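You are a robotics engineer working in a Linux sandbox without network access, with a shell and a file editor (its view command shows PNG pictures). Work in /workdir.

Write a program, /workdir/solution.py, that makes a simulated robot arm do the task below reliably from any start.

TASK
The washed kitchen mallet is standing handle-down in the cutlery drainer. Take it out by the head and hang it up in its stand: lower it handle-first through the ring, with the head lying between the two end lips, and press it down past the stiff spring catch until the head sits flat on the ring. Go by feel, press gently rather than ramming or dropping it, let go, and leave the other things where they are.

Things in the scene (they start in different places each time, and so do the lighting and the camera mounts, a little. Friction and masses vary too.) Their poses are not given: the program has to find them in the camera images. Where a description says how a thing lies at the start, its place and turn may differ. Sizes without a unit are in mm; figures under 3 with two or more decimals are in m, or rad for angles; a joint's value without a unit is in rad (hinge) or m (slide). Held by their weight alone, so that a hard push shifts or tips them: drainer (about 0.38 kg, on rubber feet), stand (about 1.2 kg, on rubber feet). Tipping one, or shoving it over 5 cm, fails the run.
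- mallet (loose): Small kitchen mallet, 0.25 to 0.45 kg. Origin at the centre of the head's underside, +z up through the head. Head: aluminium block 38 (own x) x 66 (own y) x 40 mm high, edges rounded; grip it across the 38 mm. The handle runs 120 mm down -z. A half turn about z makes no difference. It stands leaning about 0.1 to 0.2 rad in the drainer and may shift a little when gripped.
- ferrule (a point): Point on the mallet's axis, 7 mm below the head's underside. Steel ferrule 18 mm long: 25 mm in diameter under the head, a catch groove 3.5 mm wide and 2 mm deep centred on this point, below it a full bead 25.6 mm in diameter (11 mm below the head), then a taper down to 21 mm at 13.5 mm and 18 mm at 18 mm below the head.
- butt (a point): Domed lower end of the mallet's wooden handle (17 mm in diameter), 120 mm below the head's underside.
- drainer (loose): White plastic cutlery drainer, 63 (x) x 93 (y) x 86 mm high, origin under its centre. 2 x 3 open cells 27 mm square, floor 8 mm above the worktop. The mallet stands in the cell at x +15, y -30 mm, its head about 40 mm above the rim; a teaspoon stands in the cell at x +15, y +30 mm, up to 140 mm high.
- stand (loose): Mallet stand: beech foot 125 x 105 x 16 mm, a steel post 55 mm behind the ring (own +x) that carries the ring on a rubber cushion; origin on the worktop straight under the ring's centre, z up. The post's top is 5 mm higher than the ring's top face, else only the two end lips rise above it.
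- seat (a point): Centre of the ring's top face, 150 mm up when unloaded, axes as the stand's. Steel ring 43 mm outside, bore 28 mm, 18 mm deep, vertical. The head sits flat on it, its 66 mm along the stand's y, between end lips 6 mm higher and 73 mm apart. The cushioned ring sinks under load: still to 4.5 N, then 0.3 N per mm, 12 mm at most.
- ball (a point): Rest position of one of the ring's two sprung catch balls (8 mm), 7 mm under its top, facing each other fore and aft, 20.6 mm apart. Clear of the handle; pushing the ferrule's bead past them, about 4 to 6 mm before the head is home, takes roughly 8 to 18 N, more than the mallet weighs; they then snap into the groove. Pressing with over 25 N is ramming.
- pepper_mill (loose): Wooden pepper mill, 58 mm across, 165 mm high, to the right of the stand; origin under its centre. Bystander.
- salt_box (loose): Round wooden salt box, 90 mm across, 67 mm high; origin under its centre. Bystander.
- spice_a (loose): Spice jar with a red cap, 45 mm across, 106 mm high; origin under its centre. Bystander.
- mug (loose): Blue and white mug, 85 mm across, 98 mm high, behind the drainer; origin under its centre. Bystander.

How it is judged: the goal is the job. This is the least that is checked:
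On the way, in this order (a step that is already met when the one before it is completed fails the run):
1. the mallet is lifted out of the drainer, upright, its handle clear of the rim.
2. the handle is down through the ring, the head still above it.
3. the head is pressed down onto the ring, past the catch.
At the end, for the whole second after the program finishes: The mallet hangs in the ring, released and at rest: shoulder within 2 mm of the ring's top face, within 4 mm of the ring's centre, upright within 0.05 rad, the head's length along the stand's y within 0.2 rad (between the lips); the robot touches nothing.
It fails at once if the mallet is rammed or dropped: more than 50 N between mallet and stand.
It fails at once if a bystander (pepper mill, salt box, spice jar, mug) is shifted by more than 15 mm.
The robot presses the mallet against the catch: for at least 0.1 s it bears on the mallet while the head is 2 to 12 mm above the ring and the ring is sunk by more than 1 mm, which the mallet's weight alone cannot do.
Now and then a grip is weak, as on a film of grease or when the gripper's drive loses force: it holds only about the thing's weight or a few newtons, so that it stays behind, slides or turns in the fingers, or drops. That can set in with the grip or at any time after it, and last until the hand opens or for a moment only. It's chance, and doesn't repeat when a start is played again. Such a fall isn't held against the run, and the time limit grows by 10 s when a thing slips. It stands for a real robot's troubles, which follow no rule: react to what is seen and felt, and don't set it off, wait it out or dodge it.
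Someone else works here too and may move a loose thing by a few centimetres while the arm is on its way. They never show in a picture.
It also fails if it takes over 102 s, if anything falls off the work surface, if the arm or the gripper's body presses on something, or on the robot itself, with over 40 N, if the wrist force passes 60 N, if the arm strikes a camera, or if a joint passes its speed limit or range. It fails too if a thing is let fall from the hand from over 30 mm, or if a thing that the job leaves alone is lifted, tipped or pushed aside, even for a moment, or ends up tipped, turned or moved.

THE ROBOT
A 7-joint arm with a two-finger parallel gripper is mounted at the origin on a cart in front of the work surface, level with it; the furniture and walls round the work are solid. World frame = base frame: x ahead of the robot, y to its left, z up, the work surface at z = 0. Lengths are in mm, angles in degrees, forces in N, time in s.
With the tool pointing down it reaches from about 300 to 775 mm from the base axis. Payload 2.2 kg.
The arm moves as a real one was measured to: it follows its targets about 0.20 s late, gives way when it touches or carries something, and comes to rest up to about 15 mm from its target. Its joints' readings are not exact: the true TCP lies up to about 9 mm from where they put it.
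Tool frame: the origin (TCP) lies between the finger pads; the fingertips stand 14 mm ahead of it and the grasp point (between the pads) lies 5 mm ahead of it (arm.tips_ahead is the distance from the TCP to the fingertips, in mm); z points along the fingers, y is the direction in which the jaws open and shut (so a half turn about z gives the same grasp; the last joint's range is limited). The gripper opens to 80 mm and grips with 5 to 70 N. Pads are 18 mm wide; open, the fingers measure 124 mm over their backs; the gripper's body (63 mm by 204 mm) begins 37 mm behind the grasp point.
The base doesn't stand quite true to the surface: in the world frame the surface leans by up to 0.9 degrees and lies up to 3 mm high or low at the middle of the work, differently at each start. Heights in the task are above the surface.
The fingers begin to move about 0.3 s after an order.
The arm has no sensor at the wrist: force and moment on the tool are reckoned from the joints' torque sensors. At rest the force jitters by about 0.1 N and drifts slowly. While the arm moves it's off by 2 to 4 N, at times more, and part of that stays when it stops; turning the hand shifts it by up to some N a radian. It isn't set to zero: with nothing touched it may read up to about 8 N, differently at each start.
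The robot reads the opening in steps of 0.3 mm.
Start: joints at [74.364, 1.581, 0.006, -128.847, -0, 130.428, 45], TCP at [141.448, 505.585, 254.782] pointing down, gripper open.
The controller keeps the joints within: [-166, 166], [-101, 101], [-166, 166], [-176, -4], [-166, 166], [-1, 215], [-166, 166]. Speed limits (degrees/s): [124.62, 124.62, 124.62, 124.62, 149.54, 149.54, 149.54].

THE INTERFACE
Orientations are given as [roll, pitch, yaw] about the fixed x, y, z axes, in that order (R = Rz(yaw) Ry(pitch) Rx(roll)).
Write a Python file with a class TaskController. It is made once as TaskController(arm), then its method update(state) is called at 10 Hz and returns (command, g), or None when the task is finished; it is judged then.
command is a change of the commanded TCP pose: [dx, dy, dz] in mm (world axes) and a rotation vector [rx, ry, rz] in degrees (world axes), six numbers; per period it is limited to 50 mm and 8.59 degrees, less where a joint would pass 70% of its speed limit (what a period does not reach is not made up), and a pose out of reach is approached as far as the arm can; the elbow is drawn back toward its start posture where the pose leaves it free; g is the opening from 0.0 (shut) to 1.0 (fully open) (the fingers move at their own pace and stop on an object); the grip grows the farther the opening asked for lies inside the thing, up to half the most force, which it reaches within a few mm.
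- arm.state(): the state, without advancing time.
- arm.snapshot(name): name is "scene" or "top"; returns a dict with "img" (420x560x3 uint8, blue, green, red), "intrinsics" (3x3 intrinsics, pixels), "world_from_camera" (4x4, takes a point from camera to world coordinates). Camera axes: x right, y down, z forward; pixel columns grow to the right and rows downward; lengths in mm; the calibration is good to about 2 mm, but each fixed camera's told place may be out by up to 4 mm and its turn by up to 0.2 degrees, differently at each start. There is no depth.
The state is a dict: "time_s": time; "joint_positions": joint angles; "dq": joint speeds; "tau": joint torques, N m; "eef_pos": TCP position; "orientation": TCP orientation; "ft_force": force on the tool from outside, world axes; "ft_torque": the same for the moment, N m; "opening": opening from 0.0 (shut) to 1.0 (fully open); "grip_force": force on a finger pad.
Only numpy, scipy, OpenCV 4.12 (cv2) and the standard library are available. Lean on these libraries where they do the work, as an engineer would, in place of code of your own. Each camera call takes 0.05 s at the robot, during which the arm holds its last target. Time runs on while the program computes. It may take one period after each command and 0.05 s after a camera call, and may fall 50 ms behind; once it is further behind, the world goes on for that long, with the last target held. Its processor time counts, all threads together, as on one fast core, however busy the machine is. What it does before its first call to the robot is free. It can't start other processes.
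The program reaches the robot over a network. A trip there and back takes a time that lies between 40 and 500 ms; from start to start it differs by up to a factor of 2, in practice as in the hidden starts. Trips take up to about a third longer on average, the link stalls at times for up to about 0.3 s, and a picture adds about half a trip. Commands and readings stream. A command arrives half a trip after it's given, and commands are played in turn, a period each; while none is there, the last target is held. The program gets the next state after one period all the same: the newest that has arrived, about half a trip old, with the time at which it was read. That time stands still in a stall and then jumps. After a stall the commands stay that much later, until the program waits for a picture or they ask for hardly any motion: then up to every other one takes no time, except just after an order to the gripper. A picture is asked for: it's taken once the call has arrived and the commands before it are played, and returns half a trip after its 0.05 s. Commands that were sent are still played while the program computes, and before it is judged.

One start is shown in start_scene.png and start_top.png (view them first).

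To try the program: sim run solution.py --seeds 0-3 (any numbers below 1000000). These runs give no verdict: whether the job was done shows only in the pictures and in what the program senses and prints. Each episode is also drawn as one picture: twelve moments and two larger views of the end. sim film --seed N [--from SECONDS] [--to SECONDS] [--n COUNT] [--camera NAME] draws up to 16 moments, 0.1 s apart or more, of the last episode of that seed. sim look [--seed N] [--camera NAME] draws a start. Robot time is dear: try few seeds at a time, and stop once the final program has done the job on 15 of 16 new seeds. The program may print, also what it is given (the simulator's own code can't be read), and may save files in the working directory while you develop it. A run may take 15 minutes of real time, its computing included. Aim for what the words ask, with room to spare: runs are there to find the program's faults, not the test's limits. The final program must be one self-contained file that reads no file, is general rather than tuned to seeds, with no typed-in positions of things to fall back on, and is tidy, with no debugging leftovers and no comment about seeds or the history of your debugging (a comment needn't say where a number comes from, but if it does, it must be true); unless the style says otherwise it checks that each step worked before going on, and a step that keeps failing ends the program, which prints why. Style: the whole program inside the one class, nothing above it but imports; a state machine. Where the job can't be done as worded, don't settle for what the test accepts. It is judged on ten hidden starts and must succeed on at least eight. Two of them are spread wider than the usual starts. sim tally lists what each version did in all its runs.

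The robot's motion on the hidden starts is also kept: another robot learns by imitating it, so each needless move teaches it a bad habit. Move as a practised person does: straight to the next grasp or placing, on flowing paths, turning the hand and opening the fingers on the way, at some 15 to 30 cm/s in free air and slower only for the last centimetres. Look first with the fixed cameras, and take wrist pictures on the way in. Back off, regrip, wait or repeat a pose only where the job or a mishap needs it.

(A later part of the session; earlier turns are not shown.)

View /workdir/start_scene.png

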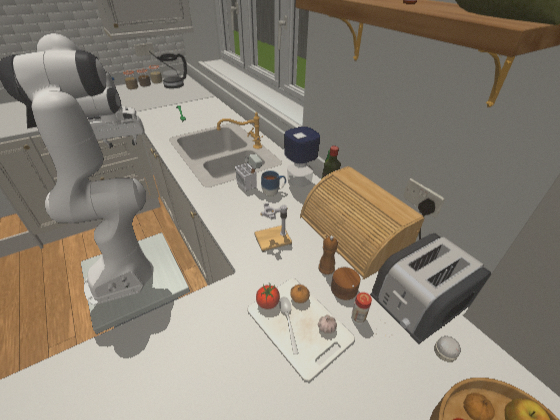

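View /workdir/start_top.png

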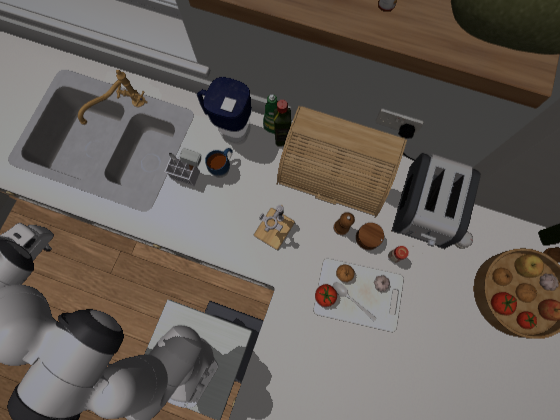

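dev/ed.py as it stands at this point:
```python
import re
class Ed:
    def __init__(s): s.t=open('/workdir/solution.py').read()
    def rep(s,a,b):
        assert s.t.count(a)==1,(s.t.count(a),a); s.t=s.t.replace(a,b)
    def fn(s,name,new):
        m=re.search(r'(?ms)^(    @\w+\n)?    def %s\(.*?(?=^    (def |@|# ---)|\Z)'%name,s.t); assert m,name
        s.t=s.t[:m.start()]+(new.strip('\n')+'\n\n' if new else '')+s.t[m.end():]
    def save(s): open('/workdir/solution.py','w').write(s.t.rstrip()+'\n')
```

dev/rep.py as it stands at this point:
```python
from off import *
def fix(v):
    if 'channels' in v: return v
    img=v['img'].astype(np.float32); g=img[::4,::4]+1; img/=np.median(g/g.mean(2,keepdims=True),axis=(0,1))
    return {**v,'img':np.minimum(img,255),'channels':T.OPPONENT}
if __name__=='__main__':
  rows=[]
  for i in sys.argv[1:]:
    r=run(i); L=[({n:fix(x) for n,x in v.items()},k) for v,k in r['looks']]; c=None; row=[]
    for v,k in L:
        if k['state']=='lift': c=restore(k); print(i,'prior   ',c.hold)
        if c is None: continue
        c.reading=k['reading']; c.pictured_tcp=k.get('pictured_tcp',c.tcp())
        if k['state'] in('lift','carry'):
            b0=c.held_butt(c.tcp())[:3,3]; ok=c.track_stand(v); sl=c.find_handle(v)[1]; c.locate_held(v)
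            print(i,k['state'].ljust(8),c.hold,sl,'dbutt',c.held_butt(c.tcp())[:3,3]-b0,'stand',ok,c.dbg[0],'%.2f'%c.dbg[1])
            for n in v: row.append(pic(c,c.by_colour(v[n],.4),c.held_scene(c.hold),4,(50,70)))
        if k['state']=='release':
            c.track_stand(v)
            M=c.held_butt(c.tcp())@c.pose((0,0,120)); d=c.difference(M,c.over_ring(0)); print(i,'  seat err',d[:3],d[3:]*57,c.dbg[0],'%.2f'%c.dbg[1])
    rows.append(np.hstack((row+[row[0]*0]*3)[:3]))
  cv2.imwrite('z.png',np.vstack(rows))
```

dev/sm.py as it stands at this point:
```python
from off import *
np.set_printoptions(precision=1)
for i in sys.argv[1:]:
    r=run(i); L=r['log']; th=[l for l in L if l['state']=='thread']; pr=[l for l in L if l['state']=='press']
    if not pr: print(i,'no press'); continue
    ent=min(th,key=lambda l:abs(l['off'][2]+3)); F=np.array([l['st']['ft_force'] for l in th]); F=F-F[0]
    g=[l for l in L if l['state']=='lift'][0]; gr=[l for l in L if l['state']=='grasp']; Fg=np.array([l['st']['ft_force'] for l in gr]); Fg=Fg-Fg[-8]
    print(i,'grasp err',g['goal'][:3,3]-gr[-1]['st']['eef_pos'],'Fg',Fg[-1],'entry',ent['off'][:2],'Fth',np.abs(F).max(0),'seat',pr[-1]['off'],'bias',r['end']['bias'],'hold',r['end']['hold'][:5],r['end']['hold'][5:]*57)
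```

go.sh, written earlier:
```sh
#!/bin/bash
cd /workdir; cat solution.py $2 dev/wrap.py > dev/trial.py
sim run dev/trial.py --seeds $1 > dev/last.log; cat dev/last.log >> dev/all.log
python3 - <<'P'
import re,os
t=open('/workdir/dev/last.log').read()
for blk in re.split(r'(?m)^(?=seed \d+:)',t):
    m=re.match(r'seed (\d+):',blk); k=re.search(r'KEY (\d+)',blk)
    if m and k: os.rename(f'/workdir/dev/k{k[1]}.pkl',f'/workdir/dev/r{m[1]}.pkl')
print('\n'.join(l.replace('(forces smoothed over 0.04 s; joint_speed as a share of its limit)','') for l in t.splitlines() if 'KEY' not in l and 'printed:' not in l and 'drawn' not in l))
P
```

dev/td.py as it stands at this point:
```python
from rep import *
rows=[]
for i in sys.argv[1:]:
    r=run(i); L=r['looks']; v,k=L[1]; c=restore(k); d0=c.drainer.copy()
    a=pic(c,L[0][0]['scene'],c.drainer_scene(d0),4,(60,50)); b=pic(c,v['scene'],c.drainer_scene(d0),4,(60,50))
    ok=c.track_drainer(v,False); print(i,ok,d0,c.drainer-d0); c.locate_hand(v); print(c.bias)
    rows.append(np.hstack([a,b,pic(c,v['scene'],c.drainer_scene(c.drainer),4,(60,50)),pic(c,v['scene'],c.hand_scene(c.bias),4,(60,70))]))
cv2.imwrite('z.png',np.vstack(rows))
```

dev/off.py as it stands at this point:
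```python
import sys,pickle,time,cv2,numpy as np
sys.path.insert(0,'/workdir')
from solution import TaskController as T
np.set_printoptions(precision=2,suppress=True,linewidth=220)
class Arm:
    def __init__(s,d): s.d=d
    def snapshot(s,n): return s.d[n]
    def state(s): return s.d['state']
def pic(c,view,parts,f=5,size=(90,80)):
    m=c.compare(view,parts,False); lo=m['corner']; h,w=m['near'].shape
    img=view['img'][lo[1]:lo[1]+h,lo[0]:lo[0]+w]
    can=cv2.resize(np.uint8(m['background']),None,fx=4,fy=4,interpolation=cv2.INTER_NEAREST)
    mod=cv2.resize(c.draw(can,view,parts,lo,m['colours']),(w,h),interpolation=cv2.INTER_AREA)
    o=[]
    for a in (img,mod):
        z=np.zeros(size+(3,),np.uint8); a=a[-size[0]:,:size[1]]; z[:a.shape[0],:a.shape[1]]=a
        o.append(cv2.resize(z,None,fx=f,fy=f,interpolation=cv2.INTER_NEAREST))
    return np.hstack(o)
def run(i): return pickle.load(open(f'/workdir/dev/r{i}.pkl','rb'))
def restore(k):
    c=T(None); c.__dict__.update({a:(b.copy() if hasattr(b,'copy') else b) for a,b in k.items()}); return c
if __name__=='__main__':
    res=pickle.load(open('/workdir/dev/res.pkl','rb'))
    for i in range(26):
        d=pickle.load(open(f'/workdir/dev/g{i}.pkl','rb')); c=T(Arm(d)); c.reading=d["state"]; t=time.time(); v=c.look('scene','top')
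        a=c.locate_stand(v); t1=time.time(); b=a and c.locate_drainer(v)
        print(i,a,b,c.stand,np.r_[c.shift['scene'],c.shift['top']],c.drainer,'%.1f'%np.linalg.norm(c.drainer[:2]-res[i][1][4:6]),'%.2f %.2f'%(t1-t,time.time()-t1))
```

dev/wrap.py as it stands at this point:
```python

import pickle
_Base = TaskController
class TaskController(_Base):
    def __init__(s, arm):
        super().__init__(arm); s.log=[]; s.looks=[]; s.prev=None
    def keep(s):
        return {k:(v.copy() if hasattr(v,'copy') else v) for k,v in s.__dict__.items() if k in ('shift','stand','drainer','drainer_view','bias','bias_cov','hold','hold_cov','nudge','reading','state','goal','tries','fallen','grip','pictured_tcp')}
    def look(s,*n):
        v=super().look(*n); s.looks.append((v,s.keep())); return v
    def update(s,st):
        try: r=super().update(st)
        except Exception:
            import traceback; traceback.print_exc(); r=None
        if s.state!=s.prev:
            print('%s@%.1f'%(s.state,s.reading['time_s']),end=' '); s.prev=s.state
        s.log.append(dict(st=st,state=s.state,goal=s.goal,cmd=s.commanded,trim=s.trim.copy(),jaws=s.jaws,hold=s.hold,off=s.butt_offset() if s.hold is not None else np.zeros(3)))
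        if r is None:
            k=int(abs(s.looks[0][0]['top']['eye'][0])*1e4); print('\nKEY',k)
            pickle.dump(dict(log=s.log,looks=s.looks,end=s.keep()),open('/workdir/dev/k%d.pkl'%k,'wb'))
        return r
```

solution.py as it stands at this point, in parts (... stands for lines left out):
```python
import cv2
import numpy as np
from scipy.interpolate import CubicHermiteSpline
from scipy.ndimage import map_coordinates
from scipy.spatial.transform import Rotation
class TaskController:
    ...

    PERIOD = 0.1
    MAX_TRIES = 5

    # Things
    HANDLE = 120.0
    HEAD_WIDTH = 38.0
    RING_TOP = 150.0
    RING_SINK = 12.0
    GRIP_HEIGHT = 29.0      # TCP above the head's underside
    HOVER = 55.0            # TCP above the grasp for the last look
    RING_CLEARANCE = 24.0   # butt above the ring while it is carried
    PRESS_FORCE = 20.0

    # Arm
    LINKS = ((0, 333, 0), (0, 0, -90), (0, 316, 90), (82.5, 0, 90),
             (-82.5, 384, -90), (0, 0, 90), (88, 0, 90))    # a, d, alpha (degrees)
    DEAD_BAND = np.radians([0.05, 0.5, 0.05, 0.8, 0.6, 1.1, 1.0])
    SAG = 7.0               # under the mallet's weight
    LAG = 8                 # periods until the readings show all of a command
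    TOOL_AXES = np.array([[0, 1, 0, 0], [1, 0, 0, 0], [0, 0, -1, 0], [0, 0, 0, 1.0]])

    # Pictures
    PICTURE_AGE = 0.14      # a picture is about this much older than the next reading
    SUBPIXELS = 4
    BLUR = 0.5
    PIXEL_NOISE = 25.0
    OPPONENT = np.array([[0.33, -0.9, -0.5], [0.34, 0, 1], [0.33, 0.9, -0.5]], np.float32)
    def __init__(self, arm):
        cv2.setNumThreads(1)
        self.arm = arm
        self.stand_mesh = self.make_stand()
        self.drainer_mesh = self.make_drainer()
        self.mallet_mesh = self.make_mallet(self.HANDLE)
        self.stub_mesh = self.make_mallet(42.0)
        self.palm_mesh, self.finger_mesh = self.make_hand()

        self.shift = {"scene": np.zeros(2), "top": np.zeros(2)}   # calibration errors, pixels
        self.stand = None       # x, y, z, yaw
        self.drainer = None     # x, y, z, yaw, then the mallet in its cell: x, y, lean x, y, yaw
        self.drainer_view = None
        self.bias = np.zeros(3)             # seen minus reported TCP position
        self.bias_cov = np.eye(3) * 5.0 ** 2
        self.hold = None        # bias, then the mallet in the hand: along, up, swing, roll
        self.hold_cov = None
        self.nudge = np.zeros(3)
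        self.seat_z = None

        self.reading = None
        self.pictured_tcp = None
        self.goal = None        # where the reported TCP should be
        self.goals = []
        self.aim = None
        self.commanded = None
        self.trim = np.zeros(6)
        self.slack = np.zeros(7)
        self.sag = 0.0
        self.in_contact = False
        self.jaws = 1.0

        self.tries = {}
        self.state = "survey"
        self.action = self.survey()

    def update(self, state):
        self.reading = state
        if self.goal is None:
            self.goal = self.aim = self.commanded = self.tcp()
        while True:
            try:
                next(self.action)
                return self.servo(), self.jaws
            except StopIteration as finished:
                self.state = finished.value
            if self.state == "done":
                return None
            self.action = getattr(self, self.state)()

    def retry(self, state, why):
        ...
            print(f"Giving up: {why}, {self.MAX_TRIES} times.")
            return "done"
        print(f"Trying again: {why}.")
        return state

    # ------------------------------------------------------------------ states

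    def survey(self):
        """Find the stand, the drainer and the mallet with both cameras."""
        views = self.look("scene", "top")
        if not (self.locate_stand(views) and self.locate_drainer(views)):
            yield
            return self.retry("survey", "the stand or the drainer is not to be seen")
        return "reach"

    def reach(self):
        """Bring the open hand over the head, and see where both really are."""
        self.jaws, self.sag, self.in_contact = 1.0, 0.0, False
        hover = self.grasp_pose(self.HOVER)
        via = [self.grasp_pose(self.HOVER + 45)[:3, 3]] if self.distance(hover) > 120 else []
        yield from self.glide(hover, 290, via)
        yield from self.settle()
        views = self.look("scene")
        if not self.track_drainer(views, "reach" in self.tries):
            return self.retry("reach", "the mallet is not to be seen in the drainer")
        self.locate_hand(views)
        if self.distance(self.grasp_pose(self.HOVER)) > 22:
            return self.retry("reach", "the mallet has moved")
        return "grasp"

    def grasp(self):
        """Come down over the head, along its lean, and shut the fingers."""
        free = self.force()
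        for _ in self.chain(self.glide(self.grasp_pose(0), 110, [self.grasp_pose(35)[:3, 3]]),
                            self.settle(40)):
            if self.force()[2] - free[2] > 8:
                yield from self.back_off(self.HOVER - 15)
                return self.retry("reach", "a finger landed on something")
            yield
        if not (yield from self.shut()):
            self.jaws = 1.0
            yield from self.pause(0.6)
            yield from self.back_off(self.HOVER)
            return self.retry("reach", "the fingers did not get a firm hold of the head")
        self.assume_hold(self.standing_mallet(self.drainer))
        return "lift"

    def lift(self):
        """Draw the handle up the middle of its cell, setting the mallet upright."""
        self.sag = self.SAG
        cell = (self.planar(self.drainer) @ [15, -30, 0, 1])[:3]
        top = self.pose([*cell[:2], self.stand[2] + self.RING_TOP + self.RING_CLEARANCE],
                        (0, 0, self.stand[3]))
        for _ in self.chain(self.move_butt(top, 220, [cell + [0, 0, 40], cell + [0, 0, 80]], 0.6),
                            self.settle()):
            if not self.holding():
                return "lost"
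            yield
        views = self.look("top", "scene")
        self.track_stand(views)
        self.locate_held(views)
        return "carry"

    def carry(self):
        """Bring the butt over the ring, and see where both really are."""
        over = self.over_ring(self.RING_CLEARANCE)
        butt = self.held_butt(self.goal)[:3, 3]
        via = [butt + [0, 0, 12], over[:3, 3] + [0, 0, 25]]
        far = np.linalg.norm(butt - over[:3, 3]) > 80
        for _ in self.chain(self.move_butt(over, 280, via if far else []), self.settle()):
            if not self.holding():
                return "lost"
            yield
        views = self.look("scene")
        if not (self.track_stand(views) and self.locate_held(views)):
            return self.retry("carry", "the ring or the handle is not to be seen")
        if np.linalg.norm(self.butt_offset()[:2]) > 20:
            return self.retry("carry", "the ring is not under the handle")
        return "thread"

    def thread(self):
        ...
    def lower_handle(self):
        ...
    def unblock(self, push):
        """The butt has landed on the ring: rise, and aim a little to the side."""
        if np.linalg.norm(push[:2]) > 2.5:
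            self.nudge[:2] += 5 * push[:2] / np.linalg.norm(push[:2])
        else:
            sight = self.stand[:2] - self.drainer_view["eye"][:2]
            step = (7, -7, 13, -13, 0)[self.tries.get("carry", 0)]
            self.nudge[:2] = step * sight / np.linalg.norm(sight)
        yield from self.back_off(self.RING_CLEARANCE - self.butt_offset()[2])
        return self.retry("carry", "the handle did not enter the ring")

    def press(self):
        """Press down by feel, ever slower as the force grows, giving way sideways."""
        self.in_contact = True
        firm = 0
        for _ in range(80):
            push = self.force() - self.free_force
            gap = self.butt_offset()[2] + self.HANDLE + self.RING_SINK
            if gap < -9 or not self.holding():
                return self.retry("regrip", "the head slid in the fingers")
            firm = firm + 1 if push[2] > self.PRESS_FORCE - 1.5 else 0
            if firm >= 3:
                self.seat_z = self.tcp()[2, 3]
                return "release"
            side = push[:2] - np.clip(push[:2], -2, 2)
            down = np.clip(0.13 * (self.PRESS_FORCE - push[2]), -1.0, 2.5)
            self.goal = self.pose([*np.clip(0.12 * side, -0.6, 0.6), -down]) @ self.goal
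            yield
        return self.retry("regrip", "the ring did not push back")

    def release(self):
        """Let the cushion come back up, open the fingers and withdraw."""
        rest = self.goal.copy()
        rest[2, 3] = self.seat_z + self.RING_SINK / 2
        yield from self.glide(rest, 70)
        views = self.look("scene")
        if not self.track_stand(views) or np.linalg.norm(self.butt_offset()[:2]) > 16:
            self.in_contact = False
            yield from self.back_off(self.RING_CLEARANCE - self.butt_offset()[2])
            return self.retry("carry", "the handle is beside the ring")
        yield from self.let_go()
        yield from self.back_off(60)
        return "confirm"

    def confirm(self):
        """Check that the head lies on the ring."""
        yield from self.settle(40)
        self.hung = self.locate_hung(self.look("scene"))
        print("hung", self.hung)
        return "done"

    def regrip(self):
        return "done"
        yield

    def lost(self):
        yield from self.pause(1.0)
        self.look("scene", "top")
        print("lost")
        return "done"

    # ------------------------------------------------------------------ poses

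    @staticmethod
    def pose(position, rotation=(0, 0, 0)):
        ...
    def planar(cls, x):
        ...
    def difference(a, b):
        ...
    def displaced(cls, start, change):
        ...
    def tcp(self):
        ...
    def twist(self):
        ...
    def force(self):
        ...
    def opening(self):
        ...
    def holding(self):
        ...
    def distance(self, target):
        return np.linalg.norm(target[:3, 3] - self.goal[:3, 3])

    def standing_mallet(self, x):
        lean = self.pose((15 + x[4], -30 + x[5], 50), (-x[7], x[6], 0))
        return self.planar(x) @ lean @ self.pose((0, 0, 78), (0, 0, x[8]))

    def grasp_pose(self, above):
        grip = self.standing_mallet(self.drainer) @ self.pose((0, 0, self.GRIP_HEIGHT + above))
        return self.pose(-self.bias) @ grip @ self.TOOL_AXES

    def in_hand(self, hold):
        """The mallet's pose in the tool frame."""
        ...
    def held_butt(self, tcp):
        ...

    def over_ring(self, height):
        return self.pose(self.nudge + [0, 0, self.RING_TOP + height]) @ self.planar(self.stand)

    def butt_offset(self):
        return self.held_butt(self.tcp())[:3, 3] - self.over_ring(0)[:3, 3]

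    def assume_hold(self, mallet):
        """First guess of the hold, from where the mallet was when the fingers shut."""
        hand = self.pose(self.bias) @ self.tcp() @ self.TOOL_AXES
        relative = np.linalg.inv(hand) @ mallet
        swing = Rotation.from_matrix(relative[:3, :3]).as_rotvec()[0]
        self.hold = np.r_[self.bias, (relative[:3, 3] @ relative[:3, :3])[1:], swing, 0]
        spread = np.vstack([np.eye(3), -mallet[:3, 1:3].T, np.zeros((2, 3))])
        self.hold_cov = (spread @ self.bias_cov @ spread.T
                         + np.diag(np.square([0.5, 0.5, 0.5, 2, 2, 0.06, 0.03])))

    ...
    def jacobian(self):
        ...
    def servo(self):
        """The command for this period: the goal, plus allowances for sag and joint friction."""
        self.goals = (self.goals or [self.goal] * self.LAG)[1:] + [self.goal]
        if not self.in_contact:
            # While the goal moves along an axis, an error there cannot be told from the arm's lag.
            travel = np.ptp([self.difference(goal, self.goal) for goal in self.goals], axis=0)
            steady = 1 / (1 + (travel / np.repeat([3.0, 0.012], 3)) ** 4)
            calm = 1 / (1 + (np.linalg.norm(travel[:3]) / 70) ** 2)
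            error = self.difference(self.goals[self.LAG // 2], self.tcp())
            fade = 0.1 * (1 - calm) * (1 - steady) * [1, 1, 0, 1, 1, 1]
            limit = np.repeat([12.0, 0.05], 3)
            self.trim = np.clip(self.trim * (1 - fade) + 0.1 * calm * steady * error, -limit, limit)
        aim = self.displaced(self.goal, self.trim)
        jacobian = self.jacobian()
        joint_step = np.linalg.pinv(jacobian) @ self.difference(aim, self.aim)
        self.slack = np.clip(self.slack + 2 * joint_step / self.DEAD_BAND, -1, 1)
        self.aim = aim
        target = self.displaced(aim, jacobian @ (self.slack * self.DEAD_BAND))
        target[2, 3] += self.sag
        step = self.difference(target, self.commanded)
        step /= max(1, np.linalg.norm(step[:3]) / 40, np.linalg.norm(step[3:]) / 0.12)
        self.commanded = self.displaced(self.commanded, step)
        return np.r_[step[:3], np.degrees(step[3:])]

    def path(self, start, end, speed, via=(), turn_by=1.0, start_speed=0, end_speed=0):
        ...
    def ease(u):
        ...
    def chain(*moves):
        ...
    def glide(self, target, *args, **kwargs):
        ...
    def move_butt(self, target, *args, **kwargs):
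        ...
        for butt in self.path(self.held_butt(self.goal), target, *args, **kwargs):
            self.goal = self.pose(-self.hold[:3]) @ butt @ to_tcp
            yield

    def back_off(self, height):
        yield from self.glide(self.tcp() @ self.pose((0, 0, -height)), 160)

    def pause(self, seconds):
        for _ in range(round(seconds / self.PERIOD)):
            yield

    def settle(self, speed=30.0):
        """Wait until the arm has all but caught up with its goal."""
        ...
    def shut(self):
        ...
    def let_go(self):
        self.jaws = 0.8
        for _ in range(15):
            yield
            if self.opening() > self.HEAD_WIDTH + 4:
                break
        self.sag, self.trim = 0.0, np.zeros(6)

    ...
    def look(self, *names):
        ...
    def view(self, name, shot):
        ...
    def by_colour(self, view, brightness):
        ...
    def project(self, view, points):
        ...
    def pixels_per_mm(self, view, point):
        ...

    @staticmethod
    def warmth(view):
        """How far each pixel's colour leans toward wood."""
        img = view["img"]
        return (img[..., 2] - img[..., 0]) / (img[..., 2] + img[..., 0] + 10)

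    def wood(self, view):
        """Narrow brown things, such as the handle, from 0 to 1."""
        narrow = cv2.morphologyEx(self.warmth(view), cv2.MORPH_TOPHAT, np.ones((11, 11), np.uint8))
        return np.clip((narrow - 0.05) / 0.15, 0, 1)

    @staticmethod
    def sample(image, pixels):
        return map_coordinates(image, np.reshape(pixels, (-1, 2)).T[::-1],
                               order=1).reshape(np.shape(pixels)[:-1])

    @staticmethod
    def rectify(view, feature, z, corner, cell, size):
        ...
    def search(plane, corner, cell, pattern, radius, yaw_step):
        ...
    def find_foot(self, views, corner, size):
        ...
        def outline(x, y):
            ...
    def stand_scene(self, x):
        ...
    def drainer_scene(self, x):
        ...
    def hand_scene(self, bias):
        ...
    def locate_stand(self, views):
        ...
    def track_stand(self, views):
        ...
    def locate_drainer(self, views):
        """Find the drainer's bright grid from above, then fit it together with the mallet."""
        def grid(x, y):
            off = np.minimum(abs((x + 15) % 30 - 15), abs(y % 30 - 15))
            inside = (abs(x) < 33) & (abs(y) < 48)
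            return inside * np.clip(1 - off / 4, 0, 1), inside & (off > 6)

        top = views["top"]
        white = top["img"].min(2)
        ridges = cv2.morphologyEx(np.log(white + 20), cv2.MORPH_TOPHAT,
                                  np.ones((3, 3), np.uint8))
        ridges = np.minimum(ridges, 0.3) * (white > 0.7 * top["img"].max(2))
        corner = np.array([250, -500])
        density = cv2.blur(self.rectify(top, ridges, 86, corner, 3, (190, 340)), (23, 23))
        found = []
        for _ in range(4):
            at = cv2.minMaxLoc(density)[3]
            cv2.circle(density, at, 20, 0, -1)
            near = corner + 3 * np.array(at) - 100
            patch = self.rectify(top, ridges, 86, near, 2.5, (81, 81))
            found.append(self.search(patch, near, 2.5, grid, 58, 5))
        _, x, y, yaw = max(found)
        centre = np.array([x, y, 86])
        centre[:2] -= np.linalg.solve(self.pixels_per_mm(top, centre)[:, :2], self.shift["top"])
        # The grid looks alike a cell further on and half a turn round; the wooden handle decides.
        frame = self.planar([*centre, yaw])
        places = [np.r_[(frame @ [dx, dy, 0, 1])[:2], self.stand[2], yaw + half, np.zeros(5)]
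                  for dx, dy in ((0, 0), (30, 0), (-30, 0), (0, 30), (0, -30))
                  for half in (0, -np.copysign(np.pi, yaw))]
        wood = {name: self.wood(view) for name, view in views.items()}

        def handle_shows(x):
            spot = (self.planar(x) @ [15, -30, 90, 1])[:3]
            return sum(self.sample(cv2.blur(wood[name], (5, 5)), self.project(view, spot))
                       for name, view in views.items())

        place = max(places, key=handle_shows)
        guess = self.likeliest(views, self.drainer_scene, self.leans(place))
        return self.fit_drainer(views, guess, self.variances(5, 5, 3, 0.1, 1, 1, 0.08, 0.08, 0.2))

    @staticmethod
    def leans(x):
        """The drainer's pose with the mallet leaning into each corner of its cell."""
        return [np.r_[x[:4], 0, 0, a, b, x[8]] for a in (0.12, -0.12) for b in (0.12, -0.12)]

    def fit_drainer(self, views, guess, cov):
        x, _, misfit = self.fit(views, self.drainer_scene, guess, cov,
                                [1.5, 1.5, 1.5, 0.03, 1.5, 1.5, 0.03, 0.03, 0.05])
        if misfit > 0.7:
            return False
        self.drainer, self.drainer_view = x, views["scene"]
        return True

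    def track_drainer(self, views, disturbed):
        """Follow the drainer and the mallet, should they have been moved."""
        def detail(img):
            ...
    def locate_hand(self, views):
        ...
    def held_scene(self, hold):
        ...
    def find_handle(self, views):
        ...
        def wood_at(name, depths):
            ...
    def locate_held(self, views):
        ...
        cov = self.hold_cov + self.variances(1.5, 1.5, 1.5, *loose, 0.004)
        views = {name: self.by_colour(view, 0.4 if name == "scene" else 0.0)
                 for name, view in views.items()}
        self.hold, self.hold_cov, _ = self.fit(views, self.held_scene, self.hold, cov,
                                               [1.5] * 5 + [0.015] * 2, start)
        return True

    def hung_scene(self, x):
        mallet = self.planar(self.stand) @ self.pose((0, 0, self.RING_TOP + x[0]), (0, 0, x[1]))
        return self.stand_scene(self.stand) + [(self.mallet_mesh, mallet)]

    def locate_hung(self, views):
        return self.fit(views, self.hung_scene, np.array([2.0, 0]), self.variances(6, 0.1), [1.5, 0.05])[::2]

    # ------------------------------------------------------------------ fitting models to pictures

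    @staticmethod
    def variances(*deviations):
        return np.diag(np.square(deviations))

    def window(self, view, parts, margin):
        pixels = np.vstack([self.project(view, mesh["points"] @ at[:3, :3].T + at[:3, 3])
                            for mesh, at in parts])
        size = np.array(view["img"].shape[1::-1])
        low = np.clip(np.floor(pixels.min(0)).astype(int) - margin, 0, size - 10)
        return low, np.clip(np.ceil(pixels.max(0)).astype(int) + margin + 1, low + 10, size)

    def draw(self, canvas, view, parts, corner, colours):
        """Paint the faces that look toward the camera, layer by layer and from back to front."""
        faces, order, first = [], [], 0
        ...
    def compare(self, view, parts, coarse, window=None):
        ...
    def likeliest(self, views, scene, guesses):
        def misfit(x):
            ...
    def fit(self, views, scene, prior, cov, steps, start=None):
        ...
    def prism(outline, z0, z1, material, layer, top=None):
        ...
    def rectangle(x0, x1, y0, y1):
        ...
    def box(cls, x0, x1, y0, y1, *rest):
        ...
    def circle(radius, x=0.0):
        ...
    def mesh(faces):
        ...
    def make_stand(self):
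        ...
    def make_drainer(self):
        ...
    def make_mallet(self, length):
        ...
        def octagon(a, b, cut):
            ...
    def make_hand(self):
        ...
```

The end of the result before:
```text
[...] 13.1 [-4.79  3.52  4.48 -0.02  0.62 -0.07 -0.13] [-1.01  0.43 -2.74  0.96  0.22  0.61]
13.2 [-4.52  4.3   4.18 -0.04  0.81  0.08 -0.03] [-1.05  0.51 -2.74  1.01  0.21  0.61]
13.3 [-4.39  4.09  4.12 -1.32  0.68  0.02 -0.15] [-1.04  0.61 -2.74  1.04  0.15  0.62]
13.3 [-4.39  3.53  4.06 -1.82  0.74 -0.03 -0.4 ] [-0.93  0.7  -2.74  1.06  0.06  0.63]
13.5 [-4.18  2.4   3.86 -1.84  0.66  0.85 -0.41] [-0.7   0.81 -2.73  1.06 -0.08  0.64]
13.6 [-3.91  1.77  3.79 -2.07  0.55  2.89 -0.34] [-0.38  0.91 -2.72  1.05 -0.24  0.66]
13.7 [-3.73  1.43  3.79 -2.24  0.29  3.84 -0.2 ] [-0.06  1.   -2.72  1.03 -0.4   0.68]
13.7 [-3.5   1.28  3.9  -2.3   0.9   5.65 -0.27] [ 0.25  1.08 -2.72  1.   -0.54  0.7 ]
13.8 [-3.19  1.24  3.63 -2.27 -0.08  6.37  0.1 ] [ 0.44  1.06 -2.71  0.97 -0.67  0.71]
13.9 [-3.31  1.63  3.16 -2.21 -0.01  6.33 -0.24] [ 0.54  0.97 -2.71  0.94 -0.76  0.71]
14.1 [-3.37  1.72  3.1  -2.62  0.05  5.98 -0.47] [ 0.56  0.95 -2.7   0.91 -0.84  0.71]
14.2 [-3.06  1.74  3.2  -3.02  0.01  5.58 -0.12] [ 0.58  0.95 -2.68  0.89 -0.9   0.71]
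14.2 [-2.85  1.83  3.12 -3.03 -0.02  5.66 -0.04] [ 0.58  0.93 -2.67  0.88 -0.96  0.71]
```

```bash
cd /workdir/dev; python3 - <<'E'
from ed import *
e=Ed()
a=e.t.index("    DEAD_BAND ="); b=e.t.index("    LAG =")
e.t=e.t[:a]+'''    # A spring and friction model of the arm, fitted to its logged motion (N mm, rad)
    TOOL_STIFFNESS = np.repeat([0.285, 7500.0], 3)
    JOINT_STIFFNESS = 1000.0 * np.array([48, 36, 60, 30, 42, 30, 12])
    FRICTION = np.array([100, 510, 100, 350, 600, 620, 280.0])
    DEAD_BAND = np.radians(0.5)
'''+e.t[b:]
e.rep("    RING_TOP = 150.0\n","    WEIGHT = 3.5\n    RING_TOP = 150.0\n")
e.rep('''        self.slack = np.clip(self.slack + 2 * joint_step / self.DEAD_BAND, -1, 1)
        self.aim = aim
        target = self.displaced(aim, jacobian @ (self.slack * self.DEAD_BAND))
        target[2, 3] += self.sag
''','''        self.slack = np.clip(self.slack + 2 * joint_step / self.DEAD_BAND, -1, 1)
        self.aim = aim
        stiffness = jacobian.T * self.TOOL_STIFFNESS @ jacobian + np.diag(self.JOINT_STIFFNESS)
        torque = self.slack * self.FRICTION + jacobian[2] * self.load
        target = self.displaced(aim, jacobian @ np.linalg.solve(stiffness, torque))
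''')
e.rep("        self.sag = 0.0\n","        self.load = 0.0\n")
e.rep("        self.seat_z = None\n","        self.free_force = None\n        self.seat_z = None\n")
e.rep("        self.drainer_view = None\n","        self.first_view = None  # the scene camera's view when the drainer was found\n        self.mallet = None      # its pose while it is not in the hand\n        self.in_ring = False\n")
e.rep("        self.goal = None        #","        self.home = None\n        self.goal = None        #")
e.rep("self.goal = self.aim = self.commanded = self.tcp()","self.home = self.goal = self.aim = self.commanded = self.tcp()")
e.fn('survey','''
    def survey(self):
        """Find the stand and the mallet with both cameras."""
        views = self.look("scene", "top")
        if not self.locate_stand(views):
            yield
            return self.retry("survey", "the stand is not to be seen")
        if not (self.locate_hung(views) or self.locate_drainer(views)):
            yield
            return self.retry("survey", "the mallet is not to be seen")
        return "reach"
''')
e.fn('reach','''
    def reach(self):
        """Bring the open hand over the head, and see where both really are."""
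        self.jaws, self.in_contact = 1.0, False
        hover = self.grasp_pose(self.HOVER)
        via = [self.grasp_pose(self.HOVER + 45)[:3, 3]] if self.distance(hover) > 120 else []
        yield from self.glide(hover, 290, via)
        yield from self.settle()
        views = self.look("scene")
        if not (self.locate_hung(views) if self.in_ring else self.track_drainer(views)):
            return self.retry("step_aside", "the mallet is not where it was")
        self.locate_hand(views)
        if self.distance(self.grasp_pose(self.HOVER)) > 25:
            return self.retry("reach", "the mallet has been moved")
        return "grasp"
''')
e.fn('grasp','''
    def grasp(self):
        """Come down over the head, along its lean, and shut the fingers."""
        free = self.force()
        for _ in self.chain(self.glide(self.grasp_pose(0), 110, [self.grasp_pose(35)[:3, 3]]),
                            self.settle(40)):
            if self.force()[2] - free[2] > 8:
                return self.retry("step_aside", "a finger landed on something")
            yield
        self.free_force = self.force() - [0, 0, self.WEIGHT]
        if not (yield from self.shut()):
            if abs(self.opening() - self.HEAD_WIDTH) > 4:
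                return self.retry("step_aside", "the fingers missed the head")
            yield from self.let_go()
            yield from self.pause(0.2)
            return self.retry("grasp", "the grip is weak")
        self.assume_hold()
        self.load = self.WEIGHT
        return "straighten" if self.in_ring else "lift"
''')
e.rep("        self.sag = self.SAG\n","")
e.t=e.t.replace('return "lost"\n','return self.dropped()\n')
e.rep("via = [butt + [0, 0, 12], over[:3, 3] + [0, 0, 25]]","via = [butt + [0, 0, 15]] + [over[:3, 3] + [0, 0, up] for up in (40, 35)]")
e.rep('self.drainer_view["eye"]','self.first_view["eye"]')
e.rep("    def press(self):",'''    def straighten(self):
        """The mallet was gripped in the ring: should its head lie across the lips, turn it in."""
        if abs(self.difference(self.mallet, self.over_ring(0))[5]) > 0.15:
            yield from self.move_butt(self.over_ring(16 - self.HANDLE), 60)
        return "press"

    def press(self):''')
e.rep('''            if gap < -9 or not self.holding():
                return self.retry("regrip", "the head slid in the fingers")
''','''            if gap < -8 or not self.holding():
                return self.retry("regrip", "the head slid in the fingers")
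''')
e.fn('release','''
    def release(self):
        """Let the cushion come back up, open the fingers and withdraw."""
        yield from self.unload(self.seat_z)
        views = self.look("scene")
        if not self.track_stand(views) or np.linalg.norm(self.butt_offset()[:2]) > 16:
            self.in_contact = False
            yield from self.back_off(self.RING_CLEARANCE - self.butt_offset()[2])
            return self.retry("carry", "the handle is beside the ring")
        yield from self.let_go()
        yield from self.back_off(self.HOVER)
        return "confirm"
''')
e.fn('confirm','''
    def confirm(self):
        """Check that the head lies flat on the ring."""
        yield from self.settle(60)
        if not self.locate_hung(self.look("scene")):
            return self.retry("step_aside", "the mallet is not in the ring")
        gap = self.mallet[2, 3] - self.stand[2] - self.RING_TOP
        if gap > 3:
            return self.retry("reach", f"the head stands {gap:.0f} mm above the ring")
        print("The mallet hangs in its stand.", round(gap, 1))
        return "done"
''')
e.fn('regrip','''
    def regrip(self):
        """The grip has failed with the handle in the ring: let go, to take a fresh one."""
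        yield from self.unload(self.tcp()[2, 3])
        yield from self.let_go()
        self.in_ring = True
        self.mallet = self.hung_mallet([5, 0])
        return "reach"
''')
e.fn('lost','''
    def dropped(self):
        self.load = 0.0
        threaded = self.state == "thread" and self.butt_offset()[2] < 0
        return self.retry("regrip" if threaded else "step_aside", "the mallet slipped from the hand")

    def step_aside(self):
        """Take the open hand out of the cameras' way, back toward where it started."""
        if self.jaws < 0.5:
            yield from self.let_go()
        self.jaws, self.in_contact = 1.0, False
        start, aside = self.tcp()[:3, 3], self.home.copy()
        last_seen = self.drainer[:3] + [0, 0, 290]
        way = self.home[:3, 3] - last_seen
        aside[:3, 3] = last_seen + way * min(1, 220 / np.linalg.norm(way))
        above = np.r_[start[:2], max(start[2], 280)]
        yield from self.glide(aside, 280, [above, above])
        yield from self.settle(60)
        return "survey"
''')
e.rep("grip = self.standing_mallet(self.drainer) @","grip = self.mallet @")
e.rep("def assume_hold(self, mallet):","def assume_hold(self):")
e.rep("np.linalg.inv(hand) @ mallet","np.linalg.inv(hand) @ self.mallet")
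e.rep("-mallet[:3, 1:3].T","-self.mallet[:3, 1:3].T")
e.rep("    def grasp_pose(",'''    def hung_mallet(self, x):
        return self.planar(self.stand) @ self.pose((0, 0, self.RING_TOP + x[0]), (0, 0, x[1]))

    def grasp_pose(''')
e.rep("        self.sag, self.trim = 0.0, np.zeros(6)\n","        self.load, self.trim = 0.0, np.zeros(6)\n")
e.rep("    def pause(",'''    def unload(self, pressed_z):
        rest = self.goal.copy()
        rest[2, 3] = pressed_z + self.RING_SINK / 2
        yield from self.glide(rest, 90)

    def pause(''')
e.rep('''        place = max(places, key=handle_shows)
        guess = self.likeliest(views, self.drainer_scene, self.leans(place))
        return self.fit_drainer(views, guess, self.variances(5, 5, 3, 0.1, 1, 1, 0.08, 0.08, 0.2))
''','''        place = max(places, key=handle_shows)
        self.dbg2 = handle_shows(place)
        if handle_shows(place) < 0.12:
            return False
        leans = [np.r_[place[:6], a, b, 0] for a in (0.12, -0.12) for b in (0.12, -0.12)]
        x, _, misfit = self.fit(views, self.drainer_scene,
                                self.likeliest(views, self.drainer_scene, leans),
                                self.variances(5, 5, 3, 0.1, 1, 1, 0.08, 0.08, 0.2),
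                                [1.5, 1.5, 1.5, 0.03, 1.5, 1.5, 0.03, 0.03, 0.05])
        if misfit > 0.7:
            return False
        self.drainer, self.first_view = x, views["scene"]
        self.mallet, self.in_ring = self.standing_mallet(x), False
        return True
''')
e.fn('leans','');e.fn('fit_drainer','')
e.fn('track_drainer','''
    def track_drainer(self, views):
        """Follow the drainer, should it have been moved.

        In the arm's shadow little but the brown stub of the handle stands out.
        """
        view = views["scene"]
        stub = (self.mallet @ [0, 0, -31, 1])[:3]
        u, v = np.round(self.project(view, stub)).astype(int)
        before, now = self.wood(self.first_view), self.wood(view)
        patch = before[v - 4:v + 5, u - 4:u + 5]
        if patch.sum() < 2:
            return True
        around = np.s_[v - 24:v + 25, u - 24:u + 25]
        errors = cv2.matchTemplate(now[around], patch, cv2.TM_SQDIFF) / (patch ** 2).sum()
        self.dbg = errors[20, 20], patch.sum()
        if errors[20, 20] < 0.45:
            return True
        # Brown things that were there before, such as the mug's coffee, are not the stub.
        others = before.copy()
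        others[v - 4:v + 5, u - 4:u + 5] = 0
        fresh = np.maximum(now - others, 0)[around]
        errors = cv2.matchTemplate(fresh, patch, cv2.TM_SQDIFF) / (patch ** 2).sum()
        error, _, at, _ = cv2.minMaxLoc(errors)
        if error > 0.6:
            return False
        move = np.linalg.solve(self.pixels_per_mm(view, stub)[:, :2], np.array(at) - 20)

        def moved(x):
            return self.drainer + np.r_[x, np.zeros(7)]

        move, _, _ = self.fit({"scene": self.by_colour(view, 0.5)},
                              lambda x: self.drainer_scene(moved(x)),
                              move, self.variances(3, 4), [1.5, 1.5])
        self.drainer, self.first_view = moved(move), view
        self.mallet = self.standing_mallet(self.drainer)
        return True
''')
e.fn('hung_scene','''
    def hung_scene(self, x):
        return self.stand_scene(self.stand) + [(self.mallet_mesh, self.hung_mallet(x))]
''')
e.fn('locate_hung','''
    def locate_hung(self, views):
        """If the handle shows under the ring, see how high the head stands and how it is turned."""
        view = views["scene"]
        handle = self.stand[:3] + np.outer([80, 90, 100], [0, 0, 1])
        self.dbg3 = self.sample(self.wood(view), self.project(view, handle)).mean()
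        if self.sample(self.wood(view), self.project(view, handle)).mean() < 0.4:
            return False
        guesses = [np.array([2.0, 0])] + [np.array([6, yaw]) for yaw in (-0.5, 0.5) if "top" in views]
        x, _, _ = self.fit(views, self.hung_scene, self.likeliest(views, self.hung_scene, guesses),
                           self.variances(6, 0.2 if "top" in views else 0.05), [1.5, 0.05])
        self.mallet, self.in_ring = self.hung_mallet(x), True
        return True
''')
e.save()
E
sed -i "s/'drainer_view'/'first_view','mallet','in_ring','home'/" wrap.py
cat > td.py <<'E'
from rep import *
for i in range(3,15):
    r=run(i); L=r['looks']; v,k=L[1]; c=restore(k); v={'scene':fix(v['scene'])}; c.first_view=fix(L[0][0]['scene']); c.mallet=c.standing_mallet(c.drainer); d0=c.drainer.copy()
    ok=c.track_drainer(v); print(i,ok,np.array(c.dbg),(c.drainer-d0)[:2],end=' ')
    # pretend it had been somewhere else: shift the first picture and the estimate
    for px in((7,-3),(-6,4)):
        c.drainer=d0.copy(); fv=fix(L[0][0]['scene']); mv=np.linalg.solve(c.pixels_per_mm(fv,d0[:3]+[20,-30,95])[:,:2],px)
        lo,hi=c.window(fv,c.drainer_scene(d0),1); im=fv['img'].copy(); im[lo[1]:hi[1],lo[0]:hi[0]]=128; im[lo[1]+px[1]:hi[1]+px[1],lo[0]+px[0]:hi[0]+px[0]]=fv['img'][lo[1]:hi[1],lo[0]:hi[0]]
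        c.first_view={**fv,'img':im}; c.drainer[:2]+=mv; c.mallet=c.standing_mallet(c.drainer); print(c.track_drainer(v),(c.drainer-d0)[:2],end=' ')
    c=restore(r['end'])
    if L[-1][1]['state']=='confirm': print(c.locate_hung({'scene':fix(L[-1][0]['scene'])}),'%.2f %.1f'%(c.dbg3,c.mallet[2,3]-150-c.stand[2]),end='')
    print()
for i in range(26):
    d=pickle.load(open(f'/workdir/dev/g{i}.pkl','rb')); c=T(Arm(d)); c.reading=d['state']; v=c.look('scene','top'); c.locate_stand(v); print(i,c.locate_hung(v),c.locate_drainer(v),'%.2f %.2f'%(c.dbg3,c.dbg2),end=' | ')
E
python3 td.py
```

```text
3 True [ 0.21 14.22] [0. 0.] True [1.22 2.01] True [1.14 1.89] True 1.00 0.4
4 True [ 0.02 11.6 ] [0. 0.] True [-0.39  3.06] True [-0.42  3.06] True 0.98 -2.1
5 True [ 0.05 16.13] [0. 0.] True [-0.13  2.53] True [-0.23  2.48] True 1.00 -0.3
6 True [ 0.   17.32] [0. 0.] True [0.42 1.03] True [0.42 0.97] True 1.00 -3.3
7 True [0.08 8.59] [0. 0.] True [-1.26 -1.8 ] True [-1.18 -1.72] 
8 True [ 0.1  14.84] [0. 0.] True [0.35 1.42] True [0.26 1.28] True 0.72 -0.1
9 True [ 0.   17.68] [0. 0.] True [-0.16  1.39] True [-0.22  1.27] True 1.00 -1.5
10 True [ 0.02 15.65] [0. 0.] True [0.23 0.1 ] True [0.17 0.18] True 0.99 1.4
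11 True [ 0.   19.44] [0. 0.] True [0.2  0.94] True [0.45 1.07] True 1.00 0.0
Traceback (most recent call last):
  File "/workdir/dev/td.py", line 4, in <module>
    ok=c.track_drainer(v); print(i,ok,np.array(c.dbg),(c.drainer-d0)[:2],end=' ')
                                               ^^^^^
AttributeError: 'TaskController' object has no attribute 'dbg'
```

```bash
cd /workdir/dev; cat > td2.py <<'E'
from rep import *
t=[]
for i in range(26):
    d=pickle.load(open(f'/workdir/dev/g{i}.pkl','rb')); c=T(Arm(d)); c.reading=d['state']; v=c.look('scene','top'); c.locate_stand(v); a=c.locate_hung(v);b=c.locate_drainer(v)
    u,w=np.round(c.project(v['scene'],(c.mallet@[0,0,-31,1])[:3])).astype(int); W=c.wood(v['scene'])
    print(i,a,b,'%.2f %.2f %.1f'%(c.dbg3,c.dbg2,W[w-4:w+5,u-4:u+5].sum()),end=' | ')
    t.append(cv2.resize(np.uint8(v['scene']['img'][w-14:w+15,u-14:u+15]),None,fx=5,fy=5,interpolation=0))
cv2.imwrite('z.png',np.vstack([np.hstack(t[:13]),np.hstack(t[13:])]))
E
python3 td2.py
```

View /workdir/dev/z.png

```text
0 False True 0.00 0.69 11.7 | 1 False True 0.00 0.63 16.5 | 2 False True 0.00 0.37 11.8 | 3 False True 0.00 0.54 14.2 | 4 False True 0.00 0.55 11.6 | 5 False True 0.00 0.83 16.1 | 6 False True 0.00 0.73 17.3 | 7 False True 0.00 0.60 8.6 | 8 False True 0.15 0.94 14.8 | 9 False True 0.00 1.12 17.7 | 10 False True 0.00 0.73 15.6 | 11 False True 0.00 1.14 19.4 | 12 False True 0.00 0.13 0.3 | 13 False True 0.00 0.46 14.0 | 14 False True 0.00 0.67 12.8 | 15 False True 0.00 0.48 15.5 | 16 False True 0.00 0.71 15.2 | 17 False True 0.00 0.51 16.2 | 18 False True 0.00 0.88 14.6 | 19 False True 0.00 0.65 15.5 | 20 False True 0.35 0.89 16.8 | 21 False True 0.00 0.44 14.7 | 22 False True 0.34 0.52 8.9 | 23 False True 0.00 0.58 9.2 | 24 False True 0.00 0.68 12.7 | 25 False True 0.00 0.90 27.1 |
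```

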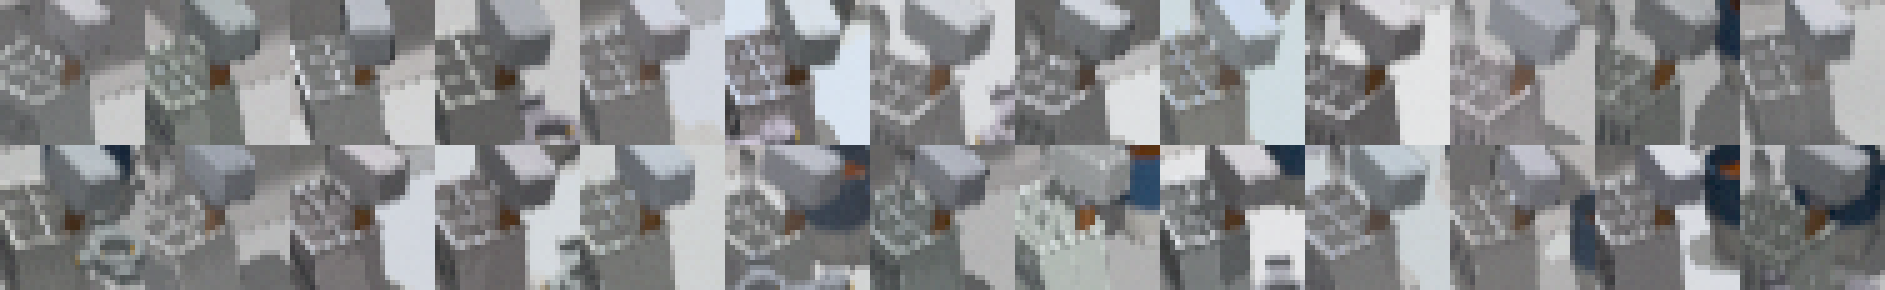

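```bash
cd /workdir/dev; python3 - <<'E'
from ed import *
e=Ed()
e.fn('wood','''
    def wood(self, view):
        """Narrow brown things, such as the handle, from 0 to 1; glare can leave them faint."""
        warmth = np.maximum(cv2.GaussianBlur(self.warmth(view), (3, 3), 0.5), -0.01)
        narrow = cv2.morphologyEx(warmth, cv2.MORPH_TOPHAT, np.ones((11, 11), np.uint8))
        return np.interp(narrow, [0.025, 0.07, 0.2], [0, 0.55, 1]).astype(np.float32)
''')
e.rep("[80, 90, 100]","[92, 99, 106]")
e.rep("if handle_shows(place) < 0.12","if handle_shows(place) < 0.2")
e.save()
E
python3 td2.py; echo; python3 td.py | head -12; ./go.sh 7-7;  ./go.sh 13-20; python3 sm.py 7 13 14 15 16 17 18 19 20
```

```text
0 False True 0.00 0.84 15.0 | 1 False True 0.00 0.76 20.4 | 2 False True 0.00 0.45 15.3 | 3 False True 0.00 0.63 18.2 | 4 False True 0.00 0.69 13.4 | 5 False True 0.00 0.96 17.1 | 6 False True 0.00 0.92 21.1 | 7 False True 0.00 0.75 12.3 | 8 False True 0.00 0.97 14.8 | 9 False True 0.00 1.28 22.0 | 10 False True 0.00 0.81 19.0 | 11 False True 0.00 1.27 24.8 | 12 False True 0.00 0.26 2.8 | 13 False True 0.00 0.62 18.8 | 14 False True 0.00 0.78 15.7 | 15 False True 0.00 0.66 20.8 | 16 False True 0.00 0.92 21.3 | 17 False True 0.00 0.61 20.8 | 18 False True 0.00 0.96 16.3 | 19 False True 0.00 0.71 19.1 | 20 False True 0.03 1.00 20.4 | 21 False True 0.00 0.58 18.0 | 22 False True 0.02 0.62 11.5 | 23 False True 0.00 0.75 14.1 | 24 False True 0.00 0.81 16.5 | 25 False True 0.00 0.98 23.3 | 
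3 True [ 0.16 18.22] [0. 0.] True [0.92 1.43] True [0.8 1.2] True 1.00 0.4
4 True [ 0.02 13.45] [0. 0.] True [-0.39  3.06] True [-0.42  3.06] True 0.84 -2.1
5 True [ 0.03 17.1 ] [0. 0.] True [-0.13  2.53] True [-0.23  2.48] True 0.93 -0.3
6 True [ 0.   21.11] [0. 0.] True [0.42 1.03] True [0.42 0.97] True 1.00 -3.3
7 True [ 0.04 12.31] [0. 0.] True [-1.26 -1.8 ] True [-1.18 -1.72] 
8 True [ 0.05 14.84] [0. 0.] True [0.35 1.42] True [0.26 1.28] True 0.85 -0.1
9 True [ 0.   21.95] [0. 0.] True [-0.16  1.39] True [-0.22  1.27] True 1.00 -1.5
10 True [ 0.01 18.99] [0. 0.] True [0.23 0.1 ] True [0.17 0.18] True 0.84 1.4
11 True [ 0.   24.83] [0. 0.] True [0.2  0.94] True [0.45 1.07] True 0.75 0.0
12 True [0.16 2.82] [0. 0.] True [0.86 1.3 ] True [0.78 1.2 ] True 0.85 0.1
13 True [ 0.01 18.81] [0. 0.] True [1.09 1.79] True [0.95 1.44] 
14 True [ 0.02 15.73] [0. 0.] True [1.55 0.9 ] True [1.56 0.8 ] 
seed 7: ran (25.26 s, 0.73 s of it while the program computed)
  peaks : {'wrist_N': 20.58, 'joint_speed': 0.46}
    reach@0.8 grasp@4.5 lift@7.3 carry@10.3 thread@13.4 press@16.5 release@19.9 confirm@22.9 The mallet hangs in its stand. -1.9
    done@23.8 
1 run
seed 13: ran (23.63 s, 1.25 s of it while the program computed)
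  peaks : {'wrist_N': 16.63, 'joint_speed': 0.44}; upsets: ['stand was moved 32 mm at 3.5 s']
    reach@0.5 grasp@4.5 lift@7.1 carry@9.3 thread@11.8 press@15.2 release@18.6 confirm@21.5 The mallet hangs in its stand. 2.3
    done@22.2 
seed 14: ran (22.67 s, 0.93 s of it while the program computed)
  peaks : {'wrist_N': 18.1, 'joint_speed': 0.39}
    reach@0.5 grasp@3.6 lift@6.0 carry@8.1 thread@11.2 press@14.4 release@17.8 confirm@20.6 The mallet hangs in its stand. 0.8
    done@21.2 
seed 15: ran (24.5 s, 0.95 s of it while the program computed)
  peaks : {'wrist_N': 17.3, 'joint_speed': 0.47}
    reach@0.5 grasp@3.7 lift@6.2 carry@9.6 thread@12.7 press@16.1 release@19.6 confirm@22.4 The mallet hangs in its stand. 1.0
    done@23.1 
seed 16: ran (23.18 s, 0.84 s of it while the program computed)
  peaks : {'wrist_N': 17.87, 'joint_speed': 0.39}; upsets: ['stand was moved 20 mm at 3.4 s']
    reach@0.6 grasp@4.3 lift@6.7 carry@9.1 thread@11.5 press@14.7 release@18.1 confirm@21.0 The mallet hangs in its stand. -0.6
    done@21.7 
seed 17: ran (24.72 s, 0.89 s of it while the program computed)
  peaks : {'wrist_N': 18.93, 'joint_speed': 0.37}
    reach@0.8 grasp@4.4 lift@7.4 carry@10.1 thread@12.7 press@16.0 release@19.3 confirm@22.3 The mallet hangs in its stand. -1.3
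    done@23.2 
seed 18: ran (35.12 s, 1.21 s of it while the program computed)
  peaks : {'wrist_N': 18.61, 'joint_speed': 0.39}; upsets: ['stand was moved 35 mm at 16.7 s']
    reach@0.7 grasp@5.1 lift@7.6 carry@10.8 thread@13.5 press@16.7 release@19.5 Trying again: the handle is beside the ring.
    carry@22.2 thread@23.8 press@27.1 release@29.8 confirm@32.8 The mallet hangs in its stand. -1.9
    done@33.6 
seed 19: ran (26.22 s, 1.01 s of it while the program computed)
  peaks : {'wrist_N': 20.08, 'joint_speed': 0.47}
    reach@0.8 grasp@4.5 lift@7.3 carry@10.5 thread@13.9 press@17.4 release@20.5 confirm@23.7 The mallet hangs in its stand. 0.7
    done@24.8 
seed 20: ran (49.08 s, 1.44 s of it while the program computed)
  peaks : {'wrist_N': 18.71, 'joint_speed': 0.35}; upsets: ['stand was moved 26 mm at 14.5 s']
    reach@0.8 grasp@4.6 lift@7.1 carry@9.8 thread@12.8 press@16.1 release@19.9 Trying again: the handle is beside the ring.
    carry@22.8 thread@24.5 press@27.9 release@31.5 confirm@34.6 Trying again: the head stands 5 mm above the ring.
    reach@35.5 grasp@37.2 press@39.8 release@43.6 confirm@46.7 The mallet hangs in its stand. 0.7
    done@47.6 
8 run
7 grasp err [-2.9 -1.4  2. ] Fg [ 1.1 -0.1 -0.6] entry [-1. -0.] Fth [2.4 3.4 2.4] seat [   3.1    0.2 -131.3] bias [2.6 4.3 1.8] hold [ -2.1   4.    2.5  -0.5 -28.4] [-0.8  0.2]
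13 grasp err [-1.6 -0.5  4.1] Fg [-0.5 -1.5 -2. ] entry [-1.5  0.5] Fth [2.5 1.6 3. ] seat [   1.6   -0.3 -129.3] bias [-5.8  6.8  0. ] hold [ -2.9   7.7  -0.7  -0.2 -25.2] [-1.1  1.2]
14 grasp err [-2.2 -2.   3.1] Fg [ 0.2 -1.8 -1.7] entry [ 1.9 -0.8] Fth [2.5 1.3 2.7] seat [  -0.7   -2.1 -128.5] bias [-8.7  4.2  2.5] hold [ -8.6   5.    2.5  -0.1 -27.2] [-1.2  1.1]
15 grasp err [-3.  -2.1  2.8] Fg [-0.8  0.6 -1.3] entry [ 1.8 -1.2] Fth [1.5 1.2 2.4] seat [   2.5   -2.5 -129.1] bias [-2.6  3.4  5.9] hold [ -3.4   3.7   6.3  -0.7 -28.3] [-2.3  0.6]
16 grasp err [-2.1  0.7  3.9] Fg [-1.6  0.8 -1.9] entry [1.  1.2] Fth [2.4 1.6 3.5] seat [   0.3   -2.6 -129.6] bias [-7.2  3.3  2.8] hold [ -6.6  -0.4   4.6   1.6 -27.5] [1.7 1.1]
17 grasp err [-2.2 -1.   3. ] Fg [ 0.1  0.  -2.4] entry [ 1.2 -0. ] Fth [1.9 1.5 2.1] seat [   2.3   -0.4 -130.5] bias [-7.6 -1.2  7.2] hold [ -7.1  -0.3   7.6  -0.4 -26. ] [-0.2  1.8]
18 grasp err [-2.8 -0.6  2.5] Fg [-0.9 -0.4 -0.5] entry [-1.5 -2. ] Fth [2.8 2.2 2.2] seat [   2.5   -0.8 -116.7] bias [-4.7  2.4  0.2] hold [ -4.8   1.3   0.8   2.  -27.5] [-0.2  1.6]
19 grasp err [-3.  -1.6  2.4] Fg [ 0.8  0.6 -0.9] entry [1.  0.8] Fth [1.6 1.4 2.1] seat [   0.6   -2.7 -128.3] bias [-7.6  6.6  2.5] hold [ -6.1   6.5   3.2   0.5 -27.8] [-0.9  1.4]
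20 grasp err [ 89.  314.8 -39.5] Fg [ 2.2  2.3 -0.1] entry [-3.1  0.7] Fth [3.  2.3 2.7] seat [  20.8    0.8 -132.5] bias [ 3.3 17.8 -7.1] hold [  3.3  17.8  -7.1  -0.1 -31.6] [0.5 0. ]
```

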